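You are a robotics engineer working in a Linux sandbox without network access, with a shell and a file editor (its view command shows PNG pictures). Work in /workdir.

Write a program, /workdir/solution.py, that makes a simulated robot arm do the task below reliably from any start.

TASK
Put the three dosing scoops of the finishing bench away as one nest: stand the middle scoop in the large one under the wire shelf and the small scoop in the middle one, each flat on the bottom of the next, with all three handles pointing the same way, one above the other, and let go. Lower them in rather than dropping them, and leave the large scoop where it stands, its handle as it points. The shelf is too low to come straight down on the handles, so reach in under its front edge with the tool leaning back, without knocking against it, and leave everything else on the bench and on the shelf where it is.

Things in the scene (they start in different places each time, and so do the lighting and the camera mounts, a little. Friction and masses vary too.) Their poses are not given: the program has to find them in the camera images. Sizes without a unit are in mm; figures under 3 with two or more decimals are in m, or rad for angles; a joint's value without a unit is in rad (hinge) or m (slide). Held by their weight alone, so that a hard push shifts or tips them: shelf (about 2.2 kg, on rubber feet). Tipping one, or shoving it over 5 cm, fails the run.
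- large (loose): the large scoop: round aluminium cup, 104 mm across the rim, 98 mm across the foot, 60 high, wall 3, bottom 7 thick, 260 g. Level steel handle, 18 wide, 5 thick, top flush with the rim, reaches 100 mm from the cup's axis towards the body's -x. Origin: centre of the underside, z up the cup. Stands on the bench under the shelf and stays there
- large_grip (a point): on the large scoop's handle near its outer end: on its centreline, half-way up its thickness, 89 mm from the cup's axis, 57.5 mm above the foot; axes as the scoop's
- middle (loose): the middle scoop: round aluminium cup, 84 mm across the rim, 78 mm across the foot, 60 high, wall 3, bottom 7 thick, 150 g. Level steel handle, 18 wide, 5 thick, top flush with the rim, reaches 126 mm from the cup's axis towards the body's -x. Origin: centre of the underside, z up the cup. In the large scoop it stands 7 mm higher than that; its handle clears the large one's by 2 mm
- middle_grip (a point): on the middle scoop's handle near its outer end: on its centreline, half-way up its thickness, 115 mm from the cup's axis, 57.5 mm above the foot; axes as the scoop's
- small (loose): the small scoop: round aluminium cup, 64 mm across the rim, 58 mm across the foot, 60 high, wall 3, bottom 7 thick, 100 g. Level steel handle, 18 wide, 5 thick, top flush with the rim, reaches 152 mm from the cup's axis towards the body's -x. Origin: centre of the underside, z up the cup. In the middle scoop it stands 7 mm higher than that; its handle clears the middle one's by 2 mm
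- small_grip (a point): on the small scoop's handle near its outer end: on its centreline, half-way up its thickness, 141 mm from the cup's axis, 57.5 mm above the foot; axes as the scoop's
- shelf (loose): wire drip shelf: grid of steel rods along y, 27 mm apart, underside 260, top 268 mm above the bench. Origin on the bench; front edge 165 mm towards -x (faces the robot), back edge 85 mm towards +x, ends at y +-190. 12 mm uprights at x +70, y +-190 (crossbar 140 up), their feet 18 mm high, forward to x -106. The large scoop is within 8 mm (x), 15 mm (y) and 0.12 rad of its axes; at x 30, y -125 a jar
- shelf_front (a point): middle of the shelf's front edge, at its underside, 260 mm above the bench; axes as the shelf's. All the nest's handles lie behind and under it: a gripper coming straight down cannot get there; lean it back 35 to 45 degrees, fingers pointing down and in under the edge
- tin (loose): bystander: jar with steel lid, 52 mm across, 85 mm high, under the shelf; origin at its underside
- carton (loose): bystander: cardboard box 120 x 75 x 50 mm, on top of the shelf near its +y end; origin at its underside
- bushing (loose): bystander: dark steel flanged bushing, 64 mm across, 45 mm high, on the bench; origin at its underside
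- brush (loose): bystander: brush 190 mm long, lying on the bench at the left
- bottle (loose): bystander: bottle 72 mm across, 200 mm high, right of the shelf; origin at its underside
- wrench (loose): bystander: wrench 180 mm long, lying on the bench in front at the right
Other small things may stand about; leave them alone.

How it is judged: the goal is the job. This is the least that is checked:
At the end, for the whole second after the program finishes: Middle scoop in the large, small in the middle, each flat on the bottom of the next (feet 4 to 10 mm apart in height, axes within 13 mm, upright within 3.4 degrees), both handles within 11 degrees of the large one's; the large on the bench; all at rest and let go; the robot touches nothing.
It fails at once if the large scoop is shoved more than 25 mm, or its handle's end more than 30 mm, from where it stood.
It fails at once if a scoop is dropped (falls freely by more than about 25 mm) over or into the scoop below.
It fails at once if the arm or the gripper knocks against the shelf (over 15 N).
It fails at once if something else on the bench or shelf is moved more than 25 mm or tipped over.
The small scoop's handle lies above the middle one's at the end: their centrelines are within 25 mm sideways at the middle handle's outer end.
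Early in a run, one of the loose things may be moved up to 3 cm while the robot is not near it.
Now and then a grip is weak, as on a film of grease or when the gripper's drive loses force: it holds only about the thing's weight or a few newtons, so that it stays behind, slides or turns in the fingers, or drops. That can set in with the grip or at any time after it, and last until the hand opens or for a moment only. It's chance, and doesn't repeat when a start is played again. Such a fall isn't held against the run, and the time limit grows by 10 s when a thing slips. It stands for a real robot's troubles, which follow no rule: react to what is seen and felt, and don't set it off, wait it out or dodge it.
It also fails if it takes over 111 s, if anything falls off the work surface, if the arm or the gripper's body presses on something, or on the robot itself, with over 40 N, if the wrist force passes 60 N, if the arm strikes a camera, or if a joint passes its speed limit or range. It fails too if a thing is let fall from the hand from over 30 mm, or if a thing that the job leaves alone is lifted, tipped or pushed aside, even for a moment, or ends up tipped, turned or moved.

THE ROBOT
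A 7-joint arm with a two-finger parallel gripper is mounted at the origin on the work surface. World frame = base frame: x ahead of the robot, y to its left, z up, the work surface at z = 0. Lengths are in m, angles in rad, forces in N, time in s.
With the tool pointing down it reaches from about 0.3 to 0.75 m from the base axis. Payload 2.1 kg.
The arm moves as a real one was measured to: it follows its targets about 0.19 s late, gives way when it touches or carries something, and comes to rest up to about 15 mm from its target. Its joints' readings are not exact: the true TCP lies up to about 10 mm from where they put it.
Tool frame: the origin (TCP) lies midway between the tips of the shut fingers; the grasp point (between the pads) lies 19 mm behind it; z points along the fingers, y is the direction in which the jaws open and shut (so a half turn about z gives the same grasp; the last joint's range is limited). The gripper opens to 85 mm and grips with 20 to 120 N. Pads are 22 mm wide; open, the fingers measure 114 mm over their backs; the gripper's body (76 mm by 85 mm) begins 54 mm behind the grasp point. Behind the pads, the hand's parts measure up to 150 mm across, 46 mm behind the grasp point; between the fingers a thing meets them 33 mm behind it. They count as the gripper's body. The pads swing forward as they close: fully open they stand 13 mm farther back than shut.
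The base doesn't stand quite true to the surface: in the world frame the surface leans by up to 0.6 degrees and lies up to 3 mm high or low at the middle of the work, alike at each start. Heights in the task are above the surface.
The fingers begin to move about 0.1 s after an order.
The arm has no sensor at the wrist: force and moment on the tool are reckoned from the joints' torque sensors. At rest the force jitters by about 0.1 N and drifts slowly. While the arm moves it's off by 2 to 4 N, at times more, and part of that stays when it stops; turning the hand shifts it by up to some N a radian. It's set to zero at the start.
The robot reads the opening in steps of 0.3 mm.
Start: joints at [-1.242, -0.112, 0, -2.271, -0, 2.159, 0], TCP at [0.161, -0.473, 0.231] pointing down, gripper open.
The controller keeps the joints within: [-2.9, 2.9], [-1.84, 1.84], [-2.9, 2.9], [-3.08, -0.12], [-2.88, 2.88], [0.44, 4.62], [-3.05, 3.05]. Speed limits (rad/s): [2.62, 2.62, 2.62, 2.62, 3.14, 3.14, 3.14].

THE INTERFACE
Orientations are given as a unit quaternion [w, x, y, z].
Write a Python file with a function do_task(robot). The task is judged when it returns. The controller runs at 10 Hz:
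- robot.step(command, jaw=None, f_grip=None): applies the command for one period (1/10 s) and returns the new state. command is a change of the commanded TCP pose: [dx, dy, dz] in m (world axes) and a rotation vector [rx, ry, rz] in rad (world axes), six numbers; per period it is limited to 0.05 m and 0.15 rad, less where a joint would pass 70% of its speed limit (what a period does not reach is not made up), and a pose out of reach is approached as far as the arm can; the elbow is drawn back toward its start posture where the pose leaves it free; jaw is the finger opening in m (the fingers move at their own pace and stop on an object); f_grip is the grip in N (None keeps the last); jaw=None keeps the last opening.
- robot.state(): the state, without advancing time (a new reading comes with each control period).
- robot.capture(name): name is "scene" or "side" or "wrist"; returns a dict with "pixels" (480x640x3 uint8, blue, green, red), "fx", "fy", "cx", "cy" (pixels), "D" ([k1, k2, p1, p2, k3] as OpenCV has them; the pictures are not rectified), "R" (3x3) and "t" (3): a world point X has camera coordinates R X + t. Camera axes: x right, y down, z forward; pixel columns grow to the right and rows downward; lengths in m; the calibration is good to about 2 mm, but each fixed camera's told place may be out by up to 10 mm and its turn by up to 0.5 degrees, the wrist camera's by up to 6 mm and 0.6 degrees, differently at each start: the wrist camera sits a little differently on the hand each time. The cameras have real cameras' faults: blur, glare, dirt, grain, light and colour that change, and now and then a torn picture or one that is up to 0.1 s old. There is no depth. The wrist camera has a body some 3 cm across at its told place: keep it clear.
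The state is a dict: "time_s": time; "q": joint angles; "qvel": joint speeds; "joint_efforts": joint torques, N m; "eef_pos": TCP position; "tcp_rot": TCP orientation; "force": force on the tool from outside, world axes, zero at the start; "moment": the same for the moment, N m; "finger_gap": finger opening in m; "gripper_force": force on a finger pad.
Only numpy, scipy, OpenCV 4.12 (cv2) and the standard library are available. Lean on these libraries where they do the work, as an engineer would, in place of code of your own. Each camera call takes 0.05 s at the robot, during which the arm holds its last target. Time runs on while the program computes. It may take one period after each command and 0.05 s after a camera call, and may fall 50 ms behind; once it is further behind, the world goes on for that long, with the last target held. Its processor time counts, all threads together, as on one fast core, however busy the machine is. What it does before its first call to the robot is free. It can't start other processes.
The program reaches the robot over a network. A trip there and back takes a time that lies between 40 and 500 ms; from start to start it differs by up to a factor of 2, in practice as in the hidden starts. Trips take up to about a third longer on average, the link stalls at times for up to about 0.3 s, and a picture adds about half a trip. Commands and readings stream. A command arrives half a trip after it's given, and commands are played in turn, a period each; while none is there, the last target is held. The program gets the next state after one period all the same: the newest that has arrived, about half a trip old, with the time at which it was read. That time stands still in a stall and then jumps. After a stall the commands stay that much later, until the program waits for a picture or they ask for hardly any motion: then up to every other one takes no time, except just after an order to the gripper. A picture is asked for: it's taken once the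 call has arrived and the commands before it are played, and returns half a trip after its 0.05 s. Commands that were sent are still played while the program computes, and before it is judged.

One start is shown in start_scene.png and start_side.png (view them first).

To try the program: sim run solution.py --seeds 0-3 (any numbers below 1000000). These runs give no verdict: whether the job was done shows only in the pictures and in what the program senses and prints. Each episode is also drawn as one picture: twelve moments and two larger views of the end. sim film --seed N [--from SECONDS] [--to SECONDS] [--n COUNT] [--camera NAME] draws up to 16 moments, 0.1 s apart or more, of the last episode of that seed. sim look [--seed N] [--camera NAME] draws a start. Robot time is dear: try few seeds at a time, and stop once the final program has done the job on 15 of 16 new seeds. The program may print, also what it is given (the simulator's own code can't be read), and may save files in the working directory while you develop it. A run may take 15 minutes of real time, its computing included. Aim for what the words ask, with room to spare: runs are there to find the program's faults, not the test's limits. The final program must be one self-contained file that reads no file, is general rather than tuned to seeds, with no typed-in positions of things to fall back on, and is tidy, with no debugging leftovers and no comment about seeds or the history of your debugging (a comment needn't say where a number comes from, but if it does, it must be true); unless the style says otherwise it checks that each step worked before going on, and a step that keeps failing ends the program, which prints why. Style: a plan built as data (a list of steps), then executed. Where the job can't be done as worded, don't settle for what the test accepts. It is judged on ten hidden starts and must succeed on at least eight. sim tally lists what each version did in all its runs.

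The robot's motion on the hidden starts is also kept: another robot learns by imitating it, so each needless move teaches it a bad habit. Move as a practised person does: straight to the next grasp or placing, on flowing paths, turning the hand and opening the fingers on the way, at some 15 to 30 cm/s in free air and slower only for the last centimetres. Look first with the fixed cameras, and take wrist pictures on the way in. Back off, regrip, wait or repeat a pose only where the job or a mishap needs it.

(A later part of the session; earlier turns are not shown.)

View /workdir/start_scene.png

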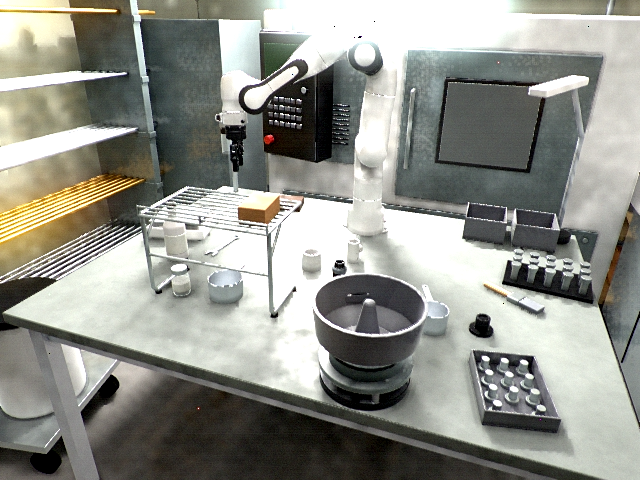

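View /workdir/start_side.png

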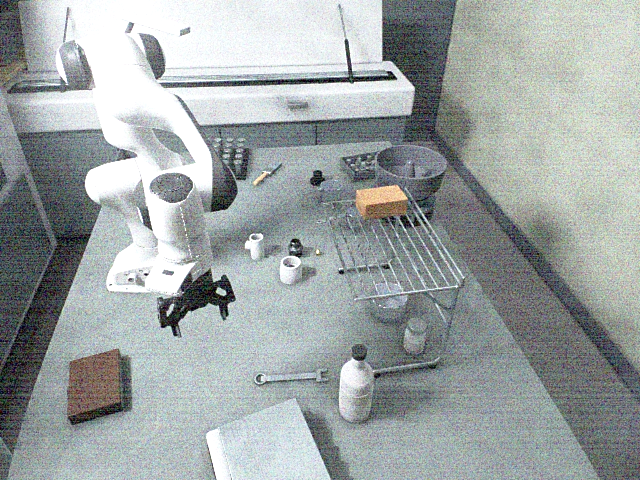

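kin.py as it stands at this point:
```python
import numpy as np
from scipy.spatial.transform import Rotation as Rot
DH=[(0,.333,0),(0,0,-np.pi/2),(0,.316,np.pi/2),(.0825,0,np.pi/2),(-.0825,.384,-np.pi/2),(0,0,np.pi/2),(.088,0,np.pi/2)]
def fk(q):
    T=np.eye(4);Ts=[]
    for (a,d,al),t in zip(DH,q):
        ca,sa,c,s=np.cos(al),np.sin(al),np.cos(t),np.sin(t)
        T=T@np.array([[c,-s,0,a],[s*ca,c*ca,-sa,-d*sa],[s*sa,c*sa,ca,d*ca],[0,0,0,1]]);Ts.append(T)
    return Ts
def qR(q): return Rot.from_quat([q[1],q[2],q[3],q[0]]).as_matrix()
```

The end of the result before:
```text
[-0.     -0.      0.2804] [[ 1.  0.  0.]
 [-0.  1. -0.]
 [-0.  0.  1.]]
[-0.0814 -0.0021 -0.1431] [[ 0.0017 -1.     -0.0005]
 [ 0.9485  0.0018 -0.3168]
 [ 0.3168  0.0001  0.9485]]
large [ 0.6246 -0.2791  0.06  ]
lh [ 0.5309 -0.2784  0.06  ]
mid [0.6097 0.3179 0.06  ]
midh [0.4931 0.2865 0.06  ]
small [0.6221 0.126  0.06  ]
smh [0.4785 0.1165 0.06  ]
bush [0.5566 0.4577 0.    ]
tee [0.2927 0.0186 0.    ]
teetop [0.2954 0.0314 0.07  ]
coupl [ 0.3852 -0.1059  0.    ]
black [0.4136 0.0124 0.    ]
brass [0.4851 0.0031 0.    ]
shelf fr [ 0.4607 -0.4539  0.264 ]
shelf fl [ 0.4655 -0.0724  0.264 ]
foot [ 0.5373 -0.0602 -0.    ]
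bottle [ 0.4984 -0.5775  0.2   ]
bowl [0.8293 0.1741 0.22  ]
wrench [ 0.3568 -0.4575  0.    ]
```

```bash
cd /workdir; python3 - <<'E'
import pickle,cv2,numpy as np
from kin import *
d=pickle.load(open('data/p0.pkl','rb'));s=d['state'];c=d['wrist'];R=qR(s['tcp_rot'])
im=cv2.convertScaleAbs(c['pixels'],alpha=2.8)
k=4;x0,y0=130,270
v=cv2.resize(im[y0:480,x0:510],None,fx=k,fy=k,interpolation=cv2.INTER_CUBIC)
for sy in(-1,1):
  for x in(-.011,.011):
    for z in(-.013,-.013-.0375):
      X=c['R']@(R@np.array([x,sy*.0426,z])+s['eef_pos'])+c['t']
      u=c['fx']*X[0]/X[2]+c['cx'];w=c['fy']*X[1]/X[2]+c['cy']
      cv2.circle(v,(int((u-x0+.5)*k),int((w-y0+.5)*k)),3,(0,0,255),-1)
cv2.imwrite('v.png',v)
E
```

View /workdir/v.png

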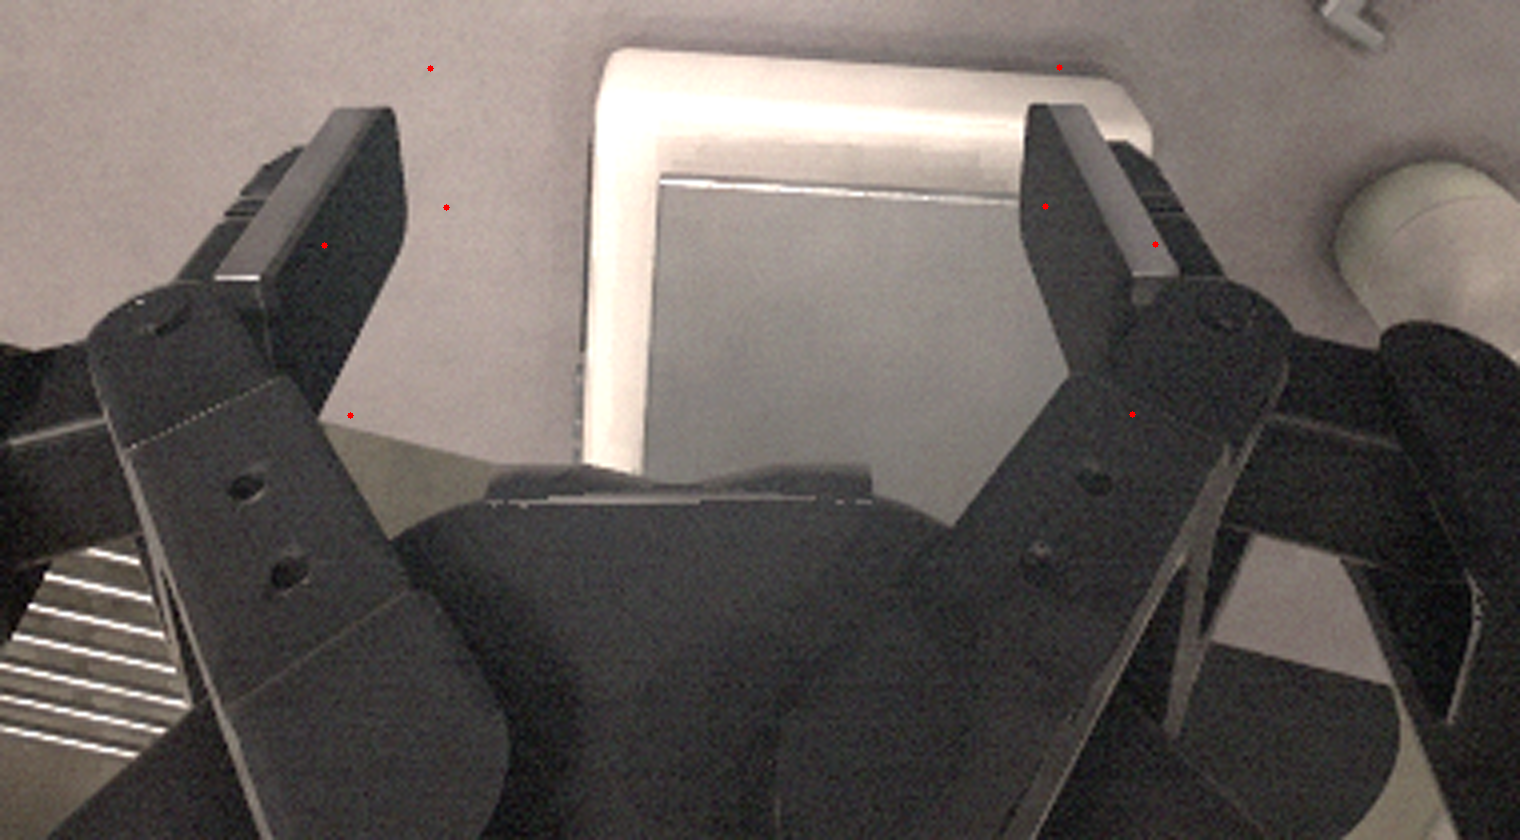

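```bash
cd /workdir; cat > probe1.py <<'E'
import pickle,time,numpy as np
from scipy.spatial.transform import Rotation as Rot
from scipy.interpolate import CubicSpline
def tool(yaw,lean): return Rot.from_euler('ZYX',[yaw,-lean,np.pi])
def do_task(robot):
    s=robot.state(); log=[];pics=[]
    q=s['tcp_rot'];cur=dict(p=np.array(s['eef_pos']),R=Rot.from_quat([*q[1:],q[0]]))
    cur['v']=np.array([*cur['p'],np.arctan2(*cur['R'].as_matrix()[[1,0],0]),0])
    def step(v,jaw=None):
        R=tool(v[3],v[4]);d=np.r_[v[:3]-cur['p'],(R*cur['R'].inv()).as_rotvec()]
        cur.update(p=v[:3].copy(),R=R,v=v.copy());s=robot.step(d,jaw=jaw);log.append((v.copy(),s))
    def go(pts,T,jaw=None):
        P=np.array([cur['v'],*pts]);u=np.r_[0,np.cumsum(np.linalg.norm(np.diff(P*[1,1,1,.2,.2],axis=0),axis=1))]
        sp=CubicSpline(u/u[-1],P,bc_type='natural');n=int(T*10)
        for i in range(1,n+1): step(sp(.5-.5*np.cos(np.pi*i/n)),jaw)
    def hold(n):
        for i in range(n): step(cur['v'])
    def cap(tag,n='wrist'):
        s0=robot.state();c=robot.capture(n);pics.append(dict(tag=tag,name=n,cam=c,s0=s0,s=robot.state(),i=len(log)))
    for n in('scene','side','wrist'):cap('start',n)
    r=np.radians
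    go([[.35,-.27,.22,r(-25),r(15)]],2.);cap('B');
    go([[.38,-.05,.22,r(-5),r(22)],[.40,.15,.20,r(10),r(35)]],2.5);cap('Cm');hold(5);cap('C')
    go([[.44,.28,.12,r(15),r(45)]],1.5,.055);hold(6);cap('D');cap('D','scene');cap('D','side')
    go([[.42,.11,.12,r(5),r(45)]],1.5);hold(6);cap('E')
    go([[.41,-.1,.15,0,r(45)],[.42,-.2,.14,0,r(45)]],2.,.018);hold(6);cap('F0')
    go([[.43,-.28,.13,0,r(45)]],1.);hold(6);cap('F');cap('F','scene');cap('F','side')
    import glob
    pickle.dump(dict(log=log,pics=pics),open('/workdir/data/p1_%d.pkl'%len(glob.glob('/workdir/data/p1_*')),'wb'))
E
sim run probe1.py --seeds 1-4; ls data
```

```text
seed 1: ran (18.45 s)
  peaks (forces smoothed over 0.04 s; joint_speed as a share of its limit): {'wrist_N': 1.04, 'joint_speed': 0.7}
seed 2: ran (18.61 s)
  peaks (forces smoothed over 0.04 s; joint_speed as a share of its limit): {'wrist_N': 1.31, 'joint_speed': 0.7}
seed 3: ran (20.07 s)
  peaks (forces smoothed over 0.04 s; joint_speed as a share of its limit): {'wrist_N': 1.05, 'joint_speed': 0.7}
seed 4: ran (18.75 s)
  peaks (forces smoothed over 0.04 s; joint_speed as a share of its limit): {'wrist_N': 1.66, 'joint_speed': 0.7}
seed 1 drawn, picture: /workdir/pics/film_5_1.png
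seed 2 drawn, picture: /workdir/pics/film_5_2.png
seed 3 drawn, picture: /workdir/pics/film_5_3.png
seed 4 drawn, picture: /workdir/pics/film_5_4.png
4 run
p0.pkl
p1_0.pkl
p1_1.pkl
p1_2.pkl
p1_3.pkl
```

```bash
cd /workdir; python3 - <<'E'
import pickle,cv2,numpy as np
from kin import *
import matplotlib
E
python3 - <<'E'
import pickle,cv2,numpy as np
from kin import *
np.set_printoptions(precision=3,suppress=True,linewidth=200)
rows=[]
for k in range(4):
    d=pickle.load(open(f'data/p1_{k}.pkl','rb'))
    W={p['tag']:p['cam']['pixels'] for p in d['pics'] if p['name']=='wrist'}
    def n(im): return cv2.convertScaleAbs(im,alpha=120/im[:300].mean())
    cv2.imwrite(f'v{k}.png',np.vstack([np.hstack([n(W[t]) for t in r]) for r in (['B','C','D'],['E','F0','F'])]))
    for p in d['pics']:
        if p['name']=='wrist' and p['i']:
            v=d['log'][p['i']-1][0];s=p['s'];R=qR(s['tcp_rot']);c=p['cam']
            e=(Rot.from_matrix(R)*Rot.from_euler('ZYX',[v[3],-v[4],np.pi]).inv()).as_rotvec()
            print(k,p['tag'],round(p['s0']['time_s'],2),round(s['time_s'],2),(s['eef_pos']-v[:3])*1e3,np.degrees(e),R.T@(-c['R'].T@c['t']-s['eef_pos'])*1e3,s['force'],s['q'])
d=pickle.load(open(f'data/p1_0.pkl','rb'))
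for v,s in d['log']: print(round(s['time_s'],2),v,(s['eef_pos']-v[:3])*1e3,s['qvel'],s['force'],round(s['finger_gap'],4))
E
```

View /workdir/v0.png

View /workdir/pics/film_5_1.png

```text
0 B 2.69 2.97 [ 0.389 -3.598 -3.848] [ 0.185  1.793 -0.921] [ -81.759    1.452 -143.969] [0.192 3.359 1.165] [-0.794 -0.413  0.121 -2.685  0.15   2.499 -0.337]
0 Cm 5.47 5.72 [-3.027 -8.833 -0.808] [-1.336  0.636  0.545] [ -80.29     0.413 -145.178] [-1.287  4.552  1.67 ] [ 0.061 -0.6    0.545 -3.046  0.571  3.054 -0.138]
0 C 6.24 6.52 [-2.775 -7.236 -3.346] [-1.34   0.602  0.669] [ -81.373   -2.091 -143.068] [-2.288  5.066  2.08 ] [ 0.063 -0.585  0.548 -3.045  0.572  3.069 -0.137]
0 D 8.6 8.9 [ -7.922 -28.04   10.647] [-1.078  2.515 -0.737] [ -82.159   -2.846 -143.57 ] [-2.616  5.192  2.701] [-1.111 -0.251  1.879 -2.882  0.36   3.612  0.228]
0 E 11.52 11.8 [  5.626 -15.8     3.834] [-0.679  2.125 -0.815] [ -81.343   -1.835 -143.013] [-0.945  4.505  1.18 ] [-0.79   0.028  1.24  -3.073  0.44   3.846 -0.085]
0 F0 14.38 14.69 [  8.126 -17.165   8.756] [-1.208  0.982 -1.033] [ -82.204   -2.965 -143.339] [-1.564  6.143  1.446] [-2.296  0.744  1.799 -2.872  0.843  3.527 -1.592]
0 F 16.27 16.57 [  6.378 -18.651   8.71 ] [-1.197  0.475 -1.1  ] [ -81.823   -2.626 -143.219] [-2.351  5.425  1.514] [-2.298  0.664  1.549 -2.745  0.407  3.339 -1.361]
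1 B 2.96 3.35 [ 0.685 -3.135 -3.909] [ 0.149  1.78  -0.814] [ -81.754    1.747 -144.088] [-1.883 -0.553 -1.905] [-0.793 -0.413  0.121 -2.686  0.15   2.5   -0.337]
1 Cm 5.86 6.26 [-3.088 -7.663 -2.086] [-1.353  0.603  0.65 ] [ -79.661    1.37  -146.336] [-1.365 -1.073 -0.363] [ 0.062 -0.593  0.547 -3.046  0.571  3.062 -0.137]
1 C 6.72 7.17 [-2.804 -7.251 -3.396] [-1.344  0.606  0.669] [ -81.339   -2.1   -143.083] [-1.517 -0.494  0.207] [ 0.063 -0.585  0.548 -3.045  0.572  3.069 -0.137]
1 D 9.27 9.67 [ -7.717 -28.126  10.725] [-1.075  2.494 -0.754] [ -82.314   -2.986 -143.672] [-1.83  -0.364 -1.45 ] [-1.11  -0.252  1.877 -2.882  0.357  3.611  0.231]
1 E 12.49 12.93 [  5.519 -15.936   3.737] [-0.684  2.127 -0.827] [ -81.349   -2.031 -143.047] [-2.118 -0.616 -1.539] [-0.796  0.03   1.246 -3.073  0.442  3.847 -0.088]
1 F0 15.48 16.01 [  8.307 -17.734   8.881] [-1.213  0.965 -1.065] [ -82.237   -3.049 -143.342] [-1.047 -0.453 -1.361] [-2.296  0.743  1.798 -2.871  0.842  3.526 -1.592]
1 F 17.59 17.96 [  6.568 -19.11    8.839] [-1.189  0.459 -1.127] [ -81.9     -2.857 -143.234] [-1.297  0.642 -1.261] [-2.297  0.664  1.547 -2.745  0.4    3.338 -1.355]
2 B 2.77 3.03 [ 0.015 -3.929 -3.868] [ 0.212  1.816 -1.011] [ -81.671    1.047 -143.921] [-0.127 -0.537 -0.093] [-0.795 -0.412  0.121 -2.685  0.15   2.499 -0.336]
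2 Cm 5.53 5.88 [-2.908 -7.998 -1.182] [-1.316  0.622  0.601] [ -80.059    0.756 -145.679] [-1.206  0.638  1.102] [ 0.062 -0.596  0.546 -3.045  0.571  3.057 -0.137]
2 C 6.37 6.63 [-2.711 -7.19  -3.38 ] [-1.329  0.62   0.664] [ -81.349   -2.114 -143.079] [-0.743  1.335  0.912] [ 0.063 -0.585  0.548 -3.045  0.572  3.069 -0.137]
2 D 8.73 9.03 [ -7.928 -28.039  10.641] [-1.076  2.516 -0.741] [ -82.123   -2.82  -143.563] [-1.505  1.059 -0.09 ] [-1.11  -0.251  1.879 -2.882  0.359  3.611  0.229]
2 E 11.64 11.94 [  5.608 -15.855   3.8  ] [-0.676  2.13  -0.824] [ -81.287   -1.553 -142.953] [-0.081  0.816  1.138] [-0.79   0.028  1.24  -3.073  0.44   3.846 -0.085]
2 F0 14.55 14.82 [  8.023 -17.022   8.678] [-1.197  0.986 -1.029] [ -82.067   -2.843 -143.307] [-1.632  1.511 -0.289] [-2.295  0.745  1.799 -2.872  0.845  3.527 -1.594]
2 F 16.43 16.67 [  6.518 -18.803   8.803] [-1.195  0.469 -1.108] [ -81.784   -2.66  -143.204] [-0.99   1.721 -0.209] [-2.297  0.664  1.549 -2.745  0.407  3.339 -1.361]
3 B 2.72 3.05 [ 0.47  -3.402 -3.895] [ 0.172  1.792 -0.886] [ -81.743    1.515 -144.022] [ 1.665 -1.483  0.168] [-0.793 -0.413  0.121 -2.686  0.15   2.5   -0.337]
3 Cm 5.53 5.97 [-3.043 -8.066 -1.461] [-1.341  0.609  0.61 ] [ -79.971    1.002 -145.811] [ 3.33  -1.176  0.47 ] [ 0.062 -0.596  0.546 -3.046  0.571  3.058 -0.137]
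3 C 6.47 6.78 [-2.774 -7.219 -3.362] [-1.338  0.604  0.667] [ -81.386   -2.088 -143.072] [ 3.687 -1.589  0.618] [ 0.063 -0.585  0.548 -3.045  0.572  3.069 -0.136]
3 D 8.88 9.18 [ -7.947 -27.994  10.622] [-1.076  2.518 -0.735] [ -82.169   -2.858 -143.593] [ 2.861 -0.342  1.1  ] [-1.111 -0.251  1.879 -2.882  0.359  3.611  0.229]
3 E 11.8 12.07 [  5.566 -15.903   3.765] [-0.68   2.126 -0.826] [ -81.383   -2.071 -143.067] [ 3.853 -0.364  0.305] [-0.794  0.029  1.245 -3.073  0.441  3.846 -0.087]
3 F0 14.7 14.99 [  8.027 -17.144   8.663] [-1.2    0.984 -1.036] [ -82.104   -2.893 -143.316] [ 2.579 -0.448 -0.087] [-2.295  0.745  1.799 -2.872  0.845  3.527 -1.594]
3 F 16.59 16.88 [  6.563 -19.028   8.834] [-1.191  0.461 -1.12 ] [ -82.293   -3.284 -143.322] [ 1.858 -0.734 -0.348] [-2.297  0.664  1.548 -2.745  0.403  3.338 -1.357]
0.77 [ 0.163 -0.472  0.231 -1.237  0.002] [-1.143 -1.256  0.094] [ 0.  0. -0.  0. -0.  0. -0.] [-0.045  0.09  -0.003] 0.0853
0.88 [ 0.166 -0.468  0.231 -1.222  0.006] [-4.612 -4.995  0.293] [-0.     0.001  0.     0.    -0.     0.    -0.   ] [-0.173  0.042 -0.075] 0.0853
0.98 [ 0.172 -0.462  0.231 -1.198  0.014] [-10.212 -11.072   0.653] [-0.     0.001  0.006 -0.001  0.001  0.     0.001] [-0.301  0.13   0.137] 0.0853
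1.07 [ 0.18  -0.454  0.23  -1.165  0.025] [-17.336 -19.193   1.106] [ 0.004 -0.     0.025 -0.003  0.001 -0.     0.001] [-0.388 -0.161  0.222] 0.0853
1.17 [ 0.189 -0.444  0.23  -1.124  0.038] [-24.909 -28.279   1.087] [ 0.036  0.     0.044 -0.027  0.001 -0.    -0.002] [-0.051  0.214  0.642] 0.0853
1.28 [ 0.2   -0.431  0.229 -1.076  0.054] [-30.158 -36.453  -0.292] [ 0.087 -0.038  0.073 -0.108  0.     0.086 -0.067] [-0.491 -0.106  0.636] 0.0853
1.38 [ 0.213 -0.418  0.228 -1.022  0.071] [-35.464 -45.148  -1.435] [ 0.126 -0.109  0.094 -0.192  0.001  0.149 -0.107] [-0.526 -0.536  0.446] 0.0853
1.47 [ 0.227 -0.403  0.228 -0.964  0.09 ] [-40.183 -52.808  -2.169] [ 0.162 -0.183  0.112 -0.265 -0.     0.189 -0.137] [ 0.113 -0.555 -0.306] 0.0853
1.57 [ 0.241 -0.388  0.227 -0.902  0.11 ] [-43.407 -58.278  -2.363] [ 0.2   -0.248  0.122 -0.326 -0.001  0.218 -0.167] [ 0.216 -0.    -0.523] 0.0853
1.65 [ 0.256 -0.372  0.226 -0.839  0.131] [-48.034 -64.281  -1.95 ] [ 0.232 -0.288  0.127 -0.362  0.008  0.237 -0.187] [ 0.015 -0.073 -0.104] 0.0853
1.79 [ 0.271 -0.356  0.225 -0.776  0.151] [-43.338 -60.171  -1.719] [ 0.283 -0.317  0.128 -0.39   0.104  0.26  -0.249] [-0.562  1.454  0.021] 0.0853
1.89 [ 0.285 -0.34   0.224 -0.715  0.171] [-42.843 -59.839  -1.397] [ 0.318 -0.314  0.119 -0.389  0.136  0.27  -0.273] [0.633 0.428 0.42 ] 0.0853
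1.99 [ 0.299 -0.326  0.223 -0.656  0.19 ] [-41.479 -57.984  -1.282] [ 0.347 -0.299  0.106 -0.372  0.158  0.273 -0.285] [0.581 1.354 1.165] 0.0853
2.08 [ 0.311 -0.312  0.222 -0.602  0.208] [-40.488 -56.236  -1.195] [ 0.366 -0.276  0.09  -0.344  0.17   0.268 -0.291] [ 0.476  2.46  -0.319] 0.0853
2.17 [ 0.322 -0.3    0.222 -0.554  0.223] [-38.593 -53.204  -1.266] [ 0.377 -0.243  0.071 -0.313  0.172  0.262 -0.287] [ 0.807  1.921 -0.382] 0.0853
2.28 [ 0.332 -0.289  0.221 -0.513  0.237] [-33.55  -46.424  -1.495] [ 0.376 -0.201  0.049 -0.266  0.169  0.246 -0.275] [-0.073  2.567  0.38 ] 0.0853
2.39 [ 0.34  -0.281  0.221 -0.48   0.248] [-28.665 -39.369  -1.821] [ 0.331 -0.154  0.025 -0.208  0.138  0.207 -0.233] [1.884 3.01  0.689] 0.0853
2.49 [ 0.345 -0.275  0.22  -0.456  0.255] [-24.338 -33.475  -1.996] [ 0.318 -0.113  0.002 -0.169  0.135  0.195 -0.233] [0.383 3.319 0.37 ] 0.0853
2.58 [ 0.349 -0.271  0.22  -0.441  0.26 ] [-20.148 -28.198  -2.236] [ 0.295 -0.084  0.001 -0.139  0.12   0.177 -0.205] [0.513 3.429 0.35 ] 0.0853
2.69 [ 0.35  -0.27   0.22  -0.436  0.262] [-11.906 -18.391  -2.804] [ 0.245 -0.051  0.001 -0.101  0.088  0.141 -0.15 ] [1.171 3.42  0.919] 0.0853
3.06 [ 0.35  -0.268  0.22  -0.434  0.262] [ 0.914 -4.157 -4.044] [ 0.015 -0.006 -0.004 -0.009  0.001  0.011 -0.023] [1.095 3.476 1.515] 0.0853
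3.17 [ 0.351 -0.263  0.22  -0.425  0.264] [ 0.047 -9.312 -4.121] [-0.    -0.    -0.015 -0.    -0.     0.002 -0.022] [0.858 3.538 1.022] 0.0853
3.27 [ 0.352 -0.255  0.22  -0.412  0.268] [ -1.401 -17.791  -4.318] [ 0.016 -0.004 -0.022 -0.005 -0.001 -0.001 -0.015] [0.982 3.39  1.023] 0.0853
3.37 [ 0.354 -0.244  0.221 -0.393  0.272] [ -2.935 -28.394  -4.661] [ 0.056 -0.018 -0.026 -0.021 -0.001  0.003 -0.006] [0.422 3.741 1.243] 0.0853
3.47 [ 0.356 -0.23   0.221 -0.37   0.278] [ -4.15  -39.737  -5.149] [ 0.111 -0.053 -0.016 -0.056  0.003  0.007 -0.   ] [1.07  2.526 1.226] 0.0853
3.57 [ 0.358 -0.213  0.221 -0.342  0.285] [ -4.906 -50.492  -5.838] [ 0.172 -0.105 -0.002 -0.101  0.032  0.007 -0.   ] [1.164 2.395 0.76 ] 0.0853
3.67 [ 0.361 -0.194  0.222 -0.31   0.294] [ -5.256 -60.273  -6.339] [ 0.241 -0.165  0.    -0.147  0.056  0.009  0.   ] [0.848 2.616 1.256] 0.0853
3.77 [ 0.364 -0.172  0.222 -0.276  0.304] [ -5.613 -69.295  -6.589] [ 0.291 -0.216 -0.001 -0.184  0.073  0.006  0.001] [ 0.422  4.168 -0.352] 0.0853
3.87 [ 0.367 -0.149  0.222 -0.238  0.316] [ -6.022 -77.704  -6.362] [ 0.335 -0.262  0.027 -0.216  0.101  0.008  0.001] [0.495 2.827 0.964] 0.0853
3.96 [ 0.371 -0.125  0.222 -0.2    0.33 ] [ -6.406 -86.098  -5.893] [ 0.362 -0.299  0.083 -0.241  0.135  0.013 -0.   ] [0.129 2.473 0.668] 0.0853
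4.05 [ 0.374 -0.099  0.222 -0.16   0.347] [ -6.392 -93.018  -5.027] [ 0.401 -0.327  0.13  -0.258  0.17   0.024  0.001] [0.959 2.744 0.864] 0.0853
4.17 [ 0.377 -0.073  0.221 -0.121  0.365] [ -4.958 -90.511  -3.711] [ 0.451 -0.343  0.18  -0.272  0.217  0.05   0.001] [1.206 3.171 1.081] 0.0853
4.23 [ 0.38  -0.046  0.22  -0.082  0.387] [  -5.942 -102.594   -2.26 ] [ 0.473 -0.343  0.196 -0.273  0.237  0.069  0.01 ] [1.217 3.146 0.55 ] 0.0853
4.38 [ 0.383 -0.02   0.218 -0.045  0.411] [ -3.914 -92.299  -0.342] [ 0.524 -0.32   0.245 -0.269  0.267  0.135  0.104] [0.638 3.324 0.899] 0.0853
4.47 [ 0.386  0.005  0.216 -0.01   0.437] [ -3.632 -93.235   1.56 ] [ 0.553 -0.285  0.277 -0.26   0.288  0.196  0.144] [0.087 3.541 0.742] 0.0853
4.56 [0.389 0.03  0.214 0.022 0.464] [ -3.38  -92.744   3.33 ] [ 0.575 -0.24   0.301 -0.252  0.308  0.265  0.173] [0.882 4.131 0.888] 0.0853
4.66 [0.391 0.053 0.212 0.052 0.49 ] [ -3.005 -88.667   4.764] [ 0.585 -0.174  0.322 -0.237  0.326  0.347  0.192] [0.136 4.464 0.803] 0.0853
4.77 [0.393 0.074 0.209 0.079 0.516] [ -2.632 -81.233   5.65 ] [ 0.578 -0.087  0.338 -0.211  0.337  0.432  0.203] [0.176 4.844 1.739] 0.0853
4.88 [0.395 0.093 0.207 0.104 0.539] [ -2.533 -72.985   6.002] [ 0.548  0.004  0.35  -0.177  0.339  0.497  0.198] [0.533 4.342 1.687] 0.0853
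4.97 [0.396 0.11  0.205 0.125 0.56 ] [ -3.163 -68.285   6.832] [ 0.501  0.003  0.352 -0.164  0.327  0.504  0.185] [0.235 3.745 1.094] 0.0853
5.08 [0.398 0.124 0.203 0.142 0.578] [ -3.869 -59.347   8.017] [ 0.442  0.072  0.34  -0.121  0.291  0.523  0.178] [-0.705  4.153  1.134] 0.0853
5.16 [0.399 0.135 0.202 0.156 0.592] [ -4.376 -54.537   8.923] [ 0.389  0.149  0.309 -0.079  0.24   0.529  0.171] [-1.19   4.864  2.247] 0.0853
5.28 [0.399 0.143 0.201 0.166 0.602] [ -4.16  -42.78    8.735] [ 0.305  0.238  0.255 -0.027  0.168  0.504  0.153] [-0.019  4.613  1.161] 0.0853
5.38 [0.4   0.148 0.2   0.172 0.609] [ -3.655 -33.278   7.708] [ 0.23   0.271  0.21  -0.     0.119  0.461  0.125] [-0.76   4.926  1.984] 0.0853
5.47 [0.4   0.15  0.2   0.175 0.611] [ -3.2   -24.385   5.789] [ 0.167  0.262  0.17  -0.     0.08   0.401  0.102] [-0.795  4.843  1.667] 0.0853
5.85 [0.4   0.15  0.2   0.175 0.611] [-3.005 -7.304 -2.852] [-0.001  0.048  0.003  0.     0.001  0.044  0.001] [-1.072  4.197  2.046] 0.0853
5.96 [0.4   0.15  0.2   0.175 0.611] [-2.938 -7.378 -3.496] [-0.001  0.011 -0.001  0.     0.001  0.013 -0.001] [-1.581  4.972  2.208] 0.0853
6.05 [0.4   0.15  0.2   0.175 0.611] [-2.879 -7.35  -3.508] [-0.001  0.001 -0.001  0.001  0.     0.001 -0.   ] [-1.698  4.901  2.347] 0.0853
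6.14 [0.4   0.15  0.2   0.175 0.611] [-2.834 -7.307 -3.425] [-0.     0.001 -0.001  0.002 -0.001 -0.    -0.001] [-1.841  4.983  2.075] 0.0853
6.24 [0.4   0.15  0.2   0.175 0.611] [-2.794 -7.283 -3.385] [ 0.     0.    -0.001  0.002 -0.     0.001  0.   ] [-2.029  4.986  2.201] 0.0853
6.61 [0.4   0.151 0.199 0.175 0.613] [-3.218 -8.694 -2.491] [ 0.001  0.001 -0.    -0.    -0.001  0.    -0.001] [-2.171  5.134  2.051] 0.0853
6.72 [0.402 0.156 0.197 0.178 0.618] [ -4.502 -12.896   0.097] [-0.002  0.001  0.    -0.     0.002  0.001  0.001] [-2.195  5.112  2.061] 0.0853
6.82 [0.404 0.162 0.192 0.183 0.628] [ -6.41  -19.612   4.465] [-0.002  0.01   0.011  0.     0.003  0.034 -0.   ] [-1.701  5.517  2.043] 0.0776
6.91 [0.407 0.172 0.187 0.189 0.64 ] [ -8.62  -27.998  10.306] [ 0.001  0.065  0.06  -0.     0.014  0.136  0.025] [-1.314  4.916  1.658] 0.0651
7.01 [0.41  0.183 0.18  0.196 0.654] [-11.012 -36.509  16.688] [0.003 0.156 0.131 0.006 0.017 0.264 0.072] [-0.52   4.113  2.492] 0.0552
7.12 [0.414 0.195 0.172 0.205 0.671] [-13.149 -42.776  22.478] [0.001 0.305 0.231 0.027 0.013 0.441 0.138] [-1.68   3.405  2.712] 0.0549
7.22 [0.418 0.208 0.164 0.214 0.689] [-15.93  -46.92   27.379] [-0.015  0.438  0.336  0.05   0.01   0.579  0.195] [-0.881  3.661  2.013] 0.0549
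7.32 [0.422 0.222 0.156 0.223 0.707] [-18.957 -49.773  31.17 ] [-0.244  0.533  0.582  0.094  0.003  0.659  0.221] [-1.636  4.461  2.986] 0.0549
7.42 [0.426 0.235 0.148 0.232 0.725] [-20.783 -51.286  32.63 ] [-0.661  0.609  0.99   0.163  0.087  0.707  0.141] [-2.774  4.713  1.886] 0.0549
7.48 [0.43  0.247 0.14  0.24  0.742] [-22.512 -56.107  34.794] [-0.978  0.643  1.312  0.216  0.243  0.707  0.   ] [-1.603  5.673  3.298] 0.0549
7.58 [0.433 0.258 0.133 0.247 0.757] [-22.896 -56.347  31.728] [-1.378  0.637  1.692  0.262  0.401  0.627 -0.063] [-1.163  5.33   1.993] 0.0549
7.72 [0.436 0.268 0.128 0.253 0.769] [-23.299 -54.114  23.206] [-1.683  0.46   1.777  0.223  0.098  0.42  -0.038] [-1.782  5.245  2.449] 0.0549
7.83 [0.438 0.274 0.123 0.258 0.778] [-21.945 -54.071  19.956] [-1.799  0.242  1.797  0.191 -0.001  0.297 -0.002] [-2.388  5.134  1.862] 0.0549
7.92 [0.44  0.279 0.121 0.261 0.783] [-18.273 -52.578  19.637] [-1.828  0.042  1.746  0.171 -0.424  0.25   0.358] [-2.586  3.698  1.716] 0.0549
8.01 [0.44  0.28  0.12  0.262 0.785] [-14.491 -46.016  19.243] [-1.533 -0.031  1.395  0.126 -0.746  0.205  0.667] [-1.362  4.887  1.411] 0.0549
8.12 [0.44  0.28  0.12  0.262 0.785] [-11.137 -36.006  17.245] [-0.928 -0.113  0.807  0.066 -0.659  0.112  0.627] [-1.887  4.712  2.294] 0.0549
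8.19 [0.44  0.28  0.12  0.262 0.785] [-10.144 -31.833  15.425] [-0.538 -0.146  0.46   0.033 -0.475  0.051  0.492] [-1.111  5.161  2.016] 0.0549
8.32 [0.44  0.28  0.12  0.262 0.785] [-10.117 -29.137  12.474] [-0.086 -0.142  0.071  0.    -0.237  0.002  0.289] [-1.711  3.86   1.854] 0.0549
8.43 [0.44  0.28  0.12  0.262 0.785] [-10.289 -28.023  11.411] [-0.001 -0.109  0.001  0.    -0.152  0.     0.202] [-2.21   4.42   2.011] 0.0549
8.51 [0.44  0.28  0.12  0.262 0.785] [-10.364 -27.481  10.863] [ 0.002 -0.085  0.001  0.    -0.114  0.001  0.144] [-1.989  4.554  2.491] 0.0549
8.6 [0.44  0.28  0.12  0.262 0.785] [-10.431 -26.935  10.371] [-0.001 -0.067 -0.017  0.002 -0.126  0.002  0.138] [-2.19   4.915  2.408] 0.0549
9.52 [0.44  0.278 0.12  0.26  0.785] [ -7.237 -26.277  10.86 ] [-0.001  0.001 -0.001  0.001 -0.001  0.002 -0.001] [-2.242  5.161  1.99 ] 0.0549
9.62 [0.439 0.273 0.12  0.254 0.785] [ -6.555 -20.827  10.877] [ 0.     0.    -0.001  0.    -0.001 -0.001  0.   ] [-2.216  5.213  2.08 ] 0.0549
9.72 [0.438 0.264 0.12  0.245 0.785] [ -5.293 -11.951  11.096] [ 0.031 -0.008 -0.059  0.001 -0.054  0.     0.041] [-2.364  5.673  2.136] 0.0549
9.81 [0.437 0.252 0.12  0.233 0.785] [-3.125 -0.484 11.813] [ 0.06  -0.013 -0.11  -0.002 -0.058  0.001  0.044] [-3.332  5.385  2.021] 0.0549
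9.92 [0.435 0.238 0.12  0.218 0.785] [-0.089 10.855 12.784] [ 0.111  0.001 -0.204 -0.059 -0.04   0.     0.011] [-2.496  6.363  1.43 ] 0.0549
10.02 [0.433 0.221 0.12  0.201 0.785] [ 2.419 19.72  12.637] [ 0.15  -0.001 -0.281 -0.125 -0.008  0.032 -0.001] [-1.633  6.874  1.904] 0.0549
10.12 [0.431 0.204 0.12  0.184 0.785] [ 4.712 25.072 12.574] [ 0.171 -0.    -0.333 -0.188  0.     0.113 -0.002] [-1.483  6.175  2.404] 0.0549
10.2 [0.429 0.186 0.12  0.165 0.785] [ 6.72  32.581 12.791] [ 0.206  0.001 -0.396 -0.224  0.     0.148 -0.001] [-0.89   6.606  0.673] 0.0549
10.32 [0.427 0.169 0.12  0.148 0.785] [ 7.992 31.418 13.579] [ 0.274  0.053 -0.515 -0.267 -0.001  0.182 -0.052] [-1.925  6.327  2.044] 0.0549
10.41 [0.425 0.153 0.12  0.131 0.785] [ 8.74  31.795 14.577] [ 0.343  0.12  -0.636 -0.281 -0.001  0.198 -0.166] [-1.259  5.836  1.729] 0.0549
10.53 [0.423 0.138 0.12  0.116 0.785] [ 8.684 25.15  16.289] [ 0.48   0.201 -0.846 -0.274  0.001  0.203 -0.267] [-2.011  6.393  1.305] 0.0549
10.61 [0.422 0.126 0.12  0.104 0.785] [ 8.974 22.271 18.175] [ 0.766  0.272 -1.16  -0.254  0.038  0.246 -0.418] [-0.156  5.21   0.131] 0.0549
10.72 [0.421 0.117 0.12  0.095 0.785] [ 9.744 13.443 23.15 ] [ 1.297  0.423 -1.587 -0.165  0.385  0.296 -0.698] [-1.376  4.867  2.329] 0.0549
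10.81 [0.42  0.112 0.12  0.089 0.785] [10.165  7.508 24.97 ] [ 1.133  0.475 -1.373 -0.078  0.311  0.259 -0.618] [-0.894  5.44   2.09 ] 0.0549
10.92 [0.42  0.11  0.12  0.087 0.785] [ 9.024 -0.12  19.861] [ 0.241  0.435 -0.494 -0.     0.103  0.199 -0.394] [-1.558  6.23   1.58 ] 0.0549
11.01 [0.42  0.11  0.12  0.087 0.785] [ 8.074 -6.476 13.971] [-0.189  0.362 -0.004  0.     0.063  0.184 -0.279] [-0.5    5.182  2.016] 0.0549
11.12 [0.42  0.11  0.12  0.087 0.785] [  7.072 -12.27    8.494] [-0.735  0.259  0.601  0.001  0.069  0.134 -0.221] [-1.169  5.438  1.134] 0.0549
11.22 [0.42  0.11  0.12  0.087 0.785] [  6.233 -15.547   5.33 ] [-0.792  0.165  0.687  0.001  0.021  0.087 -0.137] [-1.692  4.785  2.019] 0.0549
11.32 [0.42  0.11  0.12  0.087 0.785] [  6.25  -17.74    4.127] [-0.272  0.078  0.219  0.001  0.001  0.042 -0.057] [-1.067  5.182  1.884] 0.0549
11.42 [0.42  0.11  0.12  0.087 0.785] [  6.159 -17.915   3.776] [-0.075  0.029  0.079  0.002  0.008  0.018 -0.011] [-0.606  5.246  2.093] 0.0549
11.52 [0.42  0.11  0.12  0.087 0.785] [  5.906 -17.006   3.727] [-0.002 -0.001  0.032 -0.001  0.011  0.003 -0.   ] [-0.392  4.879  2.204] 0.0549
11.88 [0.42  0.108 0.12  0.086 0.785] [  5.811 -13.951   3.396] [-0.001  0.001 -0.001 -0.    -0.001 -0.    -0.001] [-0.887  4.482  1.21 ] 0.0549
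12.0 [0.419 0.102 0.122 0.083 0.785] [ 6.368 -8.272  2.121] [ 0.    -0.001 -0.001 -0.     0.     0.    -0.   ] [-0.822  4.327  1.21 ] 0.0549
12.08 [0.418 0.093 0.124 0.078 0.785] [6.943 0.926 0.123] [-0.632  0.038  0.727 -0.     0.202  0.022 -0.144] [-0.704  4.271  1.64 ] 0.048
12.18 [0.417 0.08  0.127 0.071 0.785] [ 7.469 12.386 -2.385] [-1.129  0.122  1.168 -0.     0.286  0.05  -0.32 ] [-0.88   5.501  1.071] 0.0331
12.3 [0.416 0.065 0.13  0.062 0.785] [ 8.753 21.033 -5.079] [-1.169  0.31   1.082 -0.001  0.468  0.148 -0.673] [-0.9    6.275  2.778] 0.0182
12.39 [0.414 0.046 0.134 0.053 0.785] [10.595 29.02  -7.324] [-0.973  0.528  0.791  0.001  0.586  0.259 -0.966] [-1.26   5.993  1.33 ] 0.0179
12.48 [0.412 0.026 0.138 0.042 0.785] [12.283 36.576 -8.801] [-0.836  0.747  0.55  -0.     0.628  0.342 -1.191] [-1.51   6.994  1.444] 0.0179
12.58 [0.411 0.003 0.142 0.032 0.785] [13.147 42.446 -9.632] [-0.803  0.945  0.389  0.     0.597  0.37  -1.359] [-0.927  7.55   1.437] 0.0179
12.69 [ 0.41  -0.02   0.145  0.022  0.785] [ 12.604  45.442 -10.166] [-0.866  1.054  0.294 -0.001  0.525  0.333 -1.474] [-1.338  6.716  0.573] 0.0179
12.8 [ 0.409 -0.045  0.148  0.013  0.785] [ 10.242  46.998 -11.151] [-0.969  1.085  0.277  0.001  0.429  0.167 -1.443] [-0.916  6.735  1.106] 0.0179
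12.88 [ 0.409 -0.069  0.15   0.006  0.785] [  7.48   54.328 -12.176] [-1.068  1.016  0.29   0.     0.345 -0.008 -1.372] [-0.554  6.642  0.795] 0.0179
12.96 [ 0.41  -0.093  0.15   0.001  0.785] [  4.715  61.406 -10.806] [-1.128  0.897  0.298  0.001  0.271 -0.025 -1.266] [-0.154  6.61   1.774] 0.0179
13.09 [ 0.411 -0.115  0.149 -0.002  0.785] [ 0.53  53.775 -6.101] [-1.177  0.594  0.28   0.058  0.183 -0.427 -1.089] [-0.948  6.773  1.199] 0.0179
13.19 [ 0.413 -0.136  0.148 -0.003  0.785] [-1.898 51.809 -2.12 ] [-1.083  0.384  0.185  0.14   0.144 -0.572 -0.986] [-2.283  5.982  2.052] 0.0179
13.28 [ 0.415 -0.154  0.146 -0.002  0.785] [-3.322 49.25   1.715] [-0.927  0.226  0.067  0.205  0.1   -0.618 -0.876] [-0.908  6.618  2.167] 0.0179
13.39 [ 0.416 -0.17   0.144 -0.002  0.785] [-3.934 41.395  5.118] [-0.705  0.085 -0.001  0.24   0.074 -0.588 -0.7  ] [-1.586  6.003  2.109] 0.0179
13.47 [ 0.418 -0.183  0.142 -0.001  0.785] [-3.896 38.406  8.254] [-0.556 -0.006 -0.037  0.253  0.039 -0.56  -0.571] [-1.11   6.054  1.588] 0.0179
13.59 [ 0.419 -0.192  0.141 -0.001  0.785] [-2.117 28.54  10.691] [-0.344 -0.001 -0.165  0.269 -0.001 -0.472 -0.465] [-1.215  4.796  1.064] 0.0179
13.69 [ 0.42  -0.198  0.14  -0.     0.785] [-0.482 19.847 11.162] [-0.209 -0.016 -0.197  0.247  0.    -0.372 -0.36 ] [-1.678  6.3    1.426] 0.0179
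13.78 [ 0.42  -0.2    0.14   0.     0.785] [ 1.045 10.833 10.407] [-0.134 -0.061 -0.192  0.226 -0.001 -0.338 -0.258] [-1.594  5.11   0.788] 0.0179
13.88 [ 0.42  -0.2    0.14   0.     0.785] [2.553 0.903 8.962] [-0.086 -0.102 -0.15   0.189  0.    -0.282 -0.144] [-1.726  5.355  1.259] 0.0179
13.98 [ 0.42  -0.2    0.14   0.     0.785] [ 3.566 -6.684  7.789] [-0.053 -0.121 -0.088  0.13  -0.001 -0.204 -0.034] [-1.16   5.209  2.137] 0.0179
14.1 [ 0.42  -0.2    0.14   0.     0.785] [  4.378 -11.825   7.171] [-0.031 -0.113 -0.032  0.045 -0.086 -0.11  -0.001] [-1.652  5.506  1.674] 0.0179
14.18 [ 0.42  -0.2    0.14   0.     0.785] [  4.696 -13.226   7.019] [-0.024 -0.095 -0.011  0.005 -0.104 -0.07   0.   ] [-1.113  5.905  1.988] 0.0179
14.28 [ 0.42  -0.2    0.14   0.     0.785] [  5.092 -14.047   6.912] [-0.016 -0.078 -0.008  0.    -0.131 -0.052  0.092] [-2.267  6.088  1.57 ] 0.0179
14.38 [ 0.42  -0.2    0.14   0.     0.785] [  5.917 -14.826   7.355] [-0.015 -0.069 -0.007  0.001 -0.14  -0.045  0.128] [-2.634  5.59   1.1  ] 0.0179
14.79 [ 0.42  -0.202  0.14   0.     0.785] [  7.917 -15.691   8.97 ] [-0.005 -0.033  0.001 -0.    -0.021 -0.013  0.035] [-1.53   5.808  1.538] 0.0179
14.89 [ 0.421 -0.208  0.139  0.     0.785] [  7.121 -10.144   9.501] [-0.001 -0.017  0.     0.    -0.005 -0.005  0.012] [-1.697  6.396  1.347] 0.0179
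14.99 [ 0.422 -0.216  0.138  0.     0.785] [ 6.158 -1.549 10.539] [-0.009 -0.021 -0.025 -0.001 -0.088 -0.03   0.059] [-1.595  6.012  1.677] 0.0179
15.09 [ 0.423 -0.228  0.137  0.     0.785] [ 4.745  8.616 11.312] [-0.035 -0.039 -0.077 -0.    -0.169 -0.077  0.078] [-1.451  5.21   2.271] 0.0179
15.17 [ 0.425 -0.24   0.135  0.     0.785] [ 2.571 19.211 11.602] [-0.049 -0.051 -0.121  0.014 -0.206 -0.116  0.07 ] [-1.533  5.648  2.127] 0.0179
15.25 [ 0.427 -0.252  0.133  0.     0.785] [ 0.42  27.906 11.286] [-0.045 -0.066 -0.193  0.079 -0.248 -0.179  0.054] [-1.01   6.575  0.796] 0.0179
15.38 [ 0.428 -0.264  0.132  0.     0.785] [-0.278 27.602 10.05 ] [-0.008 -0.085 -0.299  0.194 -0.31  -0.257  0.048] [-1.158  5.909  1.44 ] 0.0179
15.48 [ 0.429 -0.272  0.131  0.     0.785] [ 0.015 24.43   9.6  ] [ 0.    -0.088 -0.334  0.233 -0.353 -0.287  0.071] [-1.517  5.973  2.019] 0.0179
15.53 [ 0.43  -0.278  0.13   0.     0.785] [-0.044 23.543  9.653] [-0.    -0.088 -0.338  0.238 -0.371 -0.287  0.088] [-1.372  6.41   1.245] 0.0179
15.68 [ 0.43  -0.28   0.13   0.     0.785] [0.746 6.058 8.265] [ 0.001 -0.064 -0.29   0.199 -0.368 -0.236  0.128] [-1.579  6.512  1.317] 0.0179
15.78 [ 0.43  -0.28   0.13   0.     0.785] [ 0.806 -4.158  7.461] [ 0.009 -0.04  -0.202  0.138 -0.256 -0.15   0.099] [-1.801  5.353  0.562] 0.0179
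15.88 [ 0.43  -0.28   0.13   0.     0.785] [  1.229 -10.648   6.941] [ 0.041 -0.03  -0.172  0.092 -0.288 -0.094  0.169] [-2.002  5.542  1.871] 0.0179
15.97 [ 0.43  -0.28   0.13   0.     0.785] [  1.962 -13.987   6.634] [ 0.042 -0.027 -0.13   0.052 -0.282 -0.053  0.203] [-2.084  5.165  1.86 ] 0.0179
16.08 [ 0.43  -0.28   0.13   0.     0.785] [  2.974 -15.942   6.587] [ 0.019 -0.025 -0.067 -0.002 -0.268 -0.01   0.225] [-2.223  4.753  2.44 ] 0.0179
16.19 [ 0.43  -0.28   0.13   0.     0.785] [  3.991 -16.427   7.007] [ 0.011 -0.025 -0.051  0.001 -0.255 -0.011  0.226] [-2.511  5.072  1.972] 0.0179
16.27 [ 0.43  -0.28   0.13   0.     0.785] [  4.75  -16.824   7.496] [ 0.007 -0.026 -0.049  0.    -0.25  -0.014  0.22 ] [-2.279  6.053  1.764] 0.0179
Traceback (most recent call last):
  File "<stdin>", line 3, in <module>
ModuleNotFoundError: No module named 'matplotlib'
```

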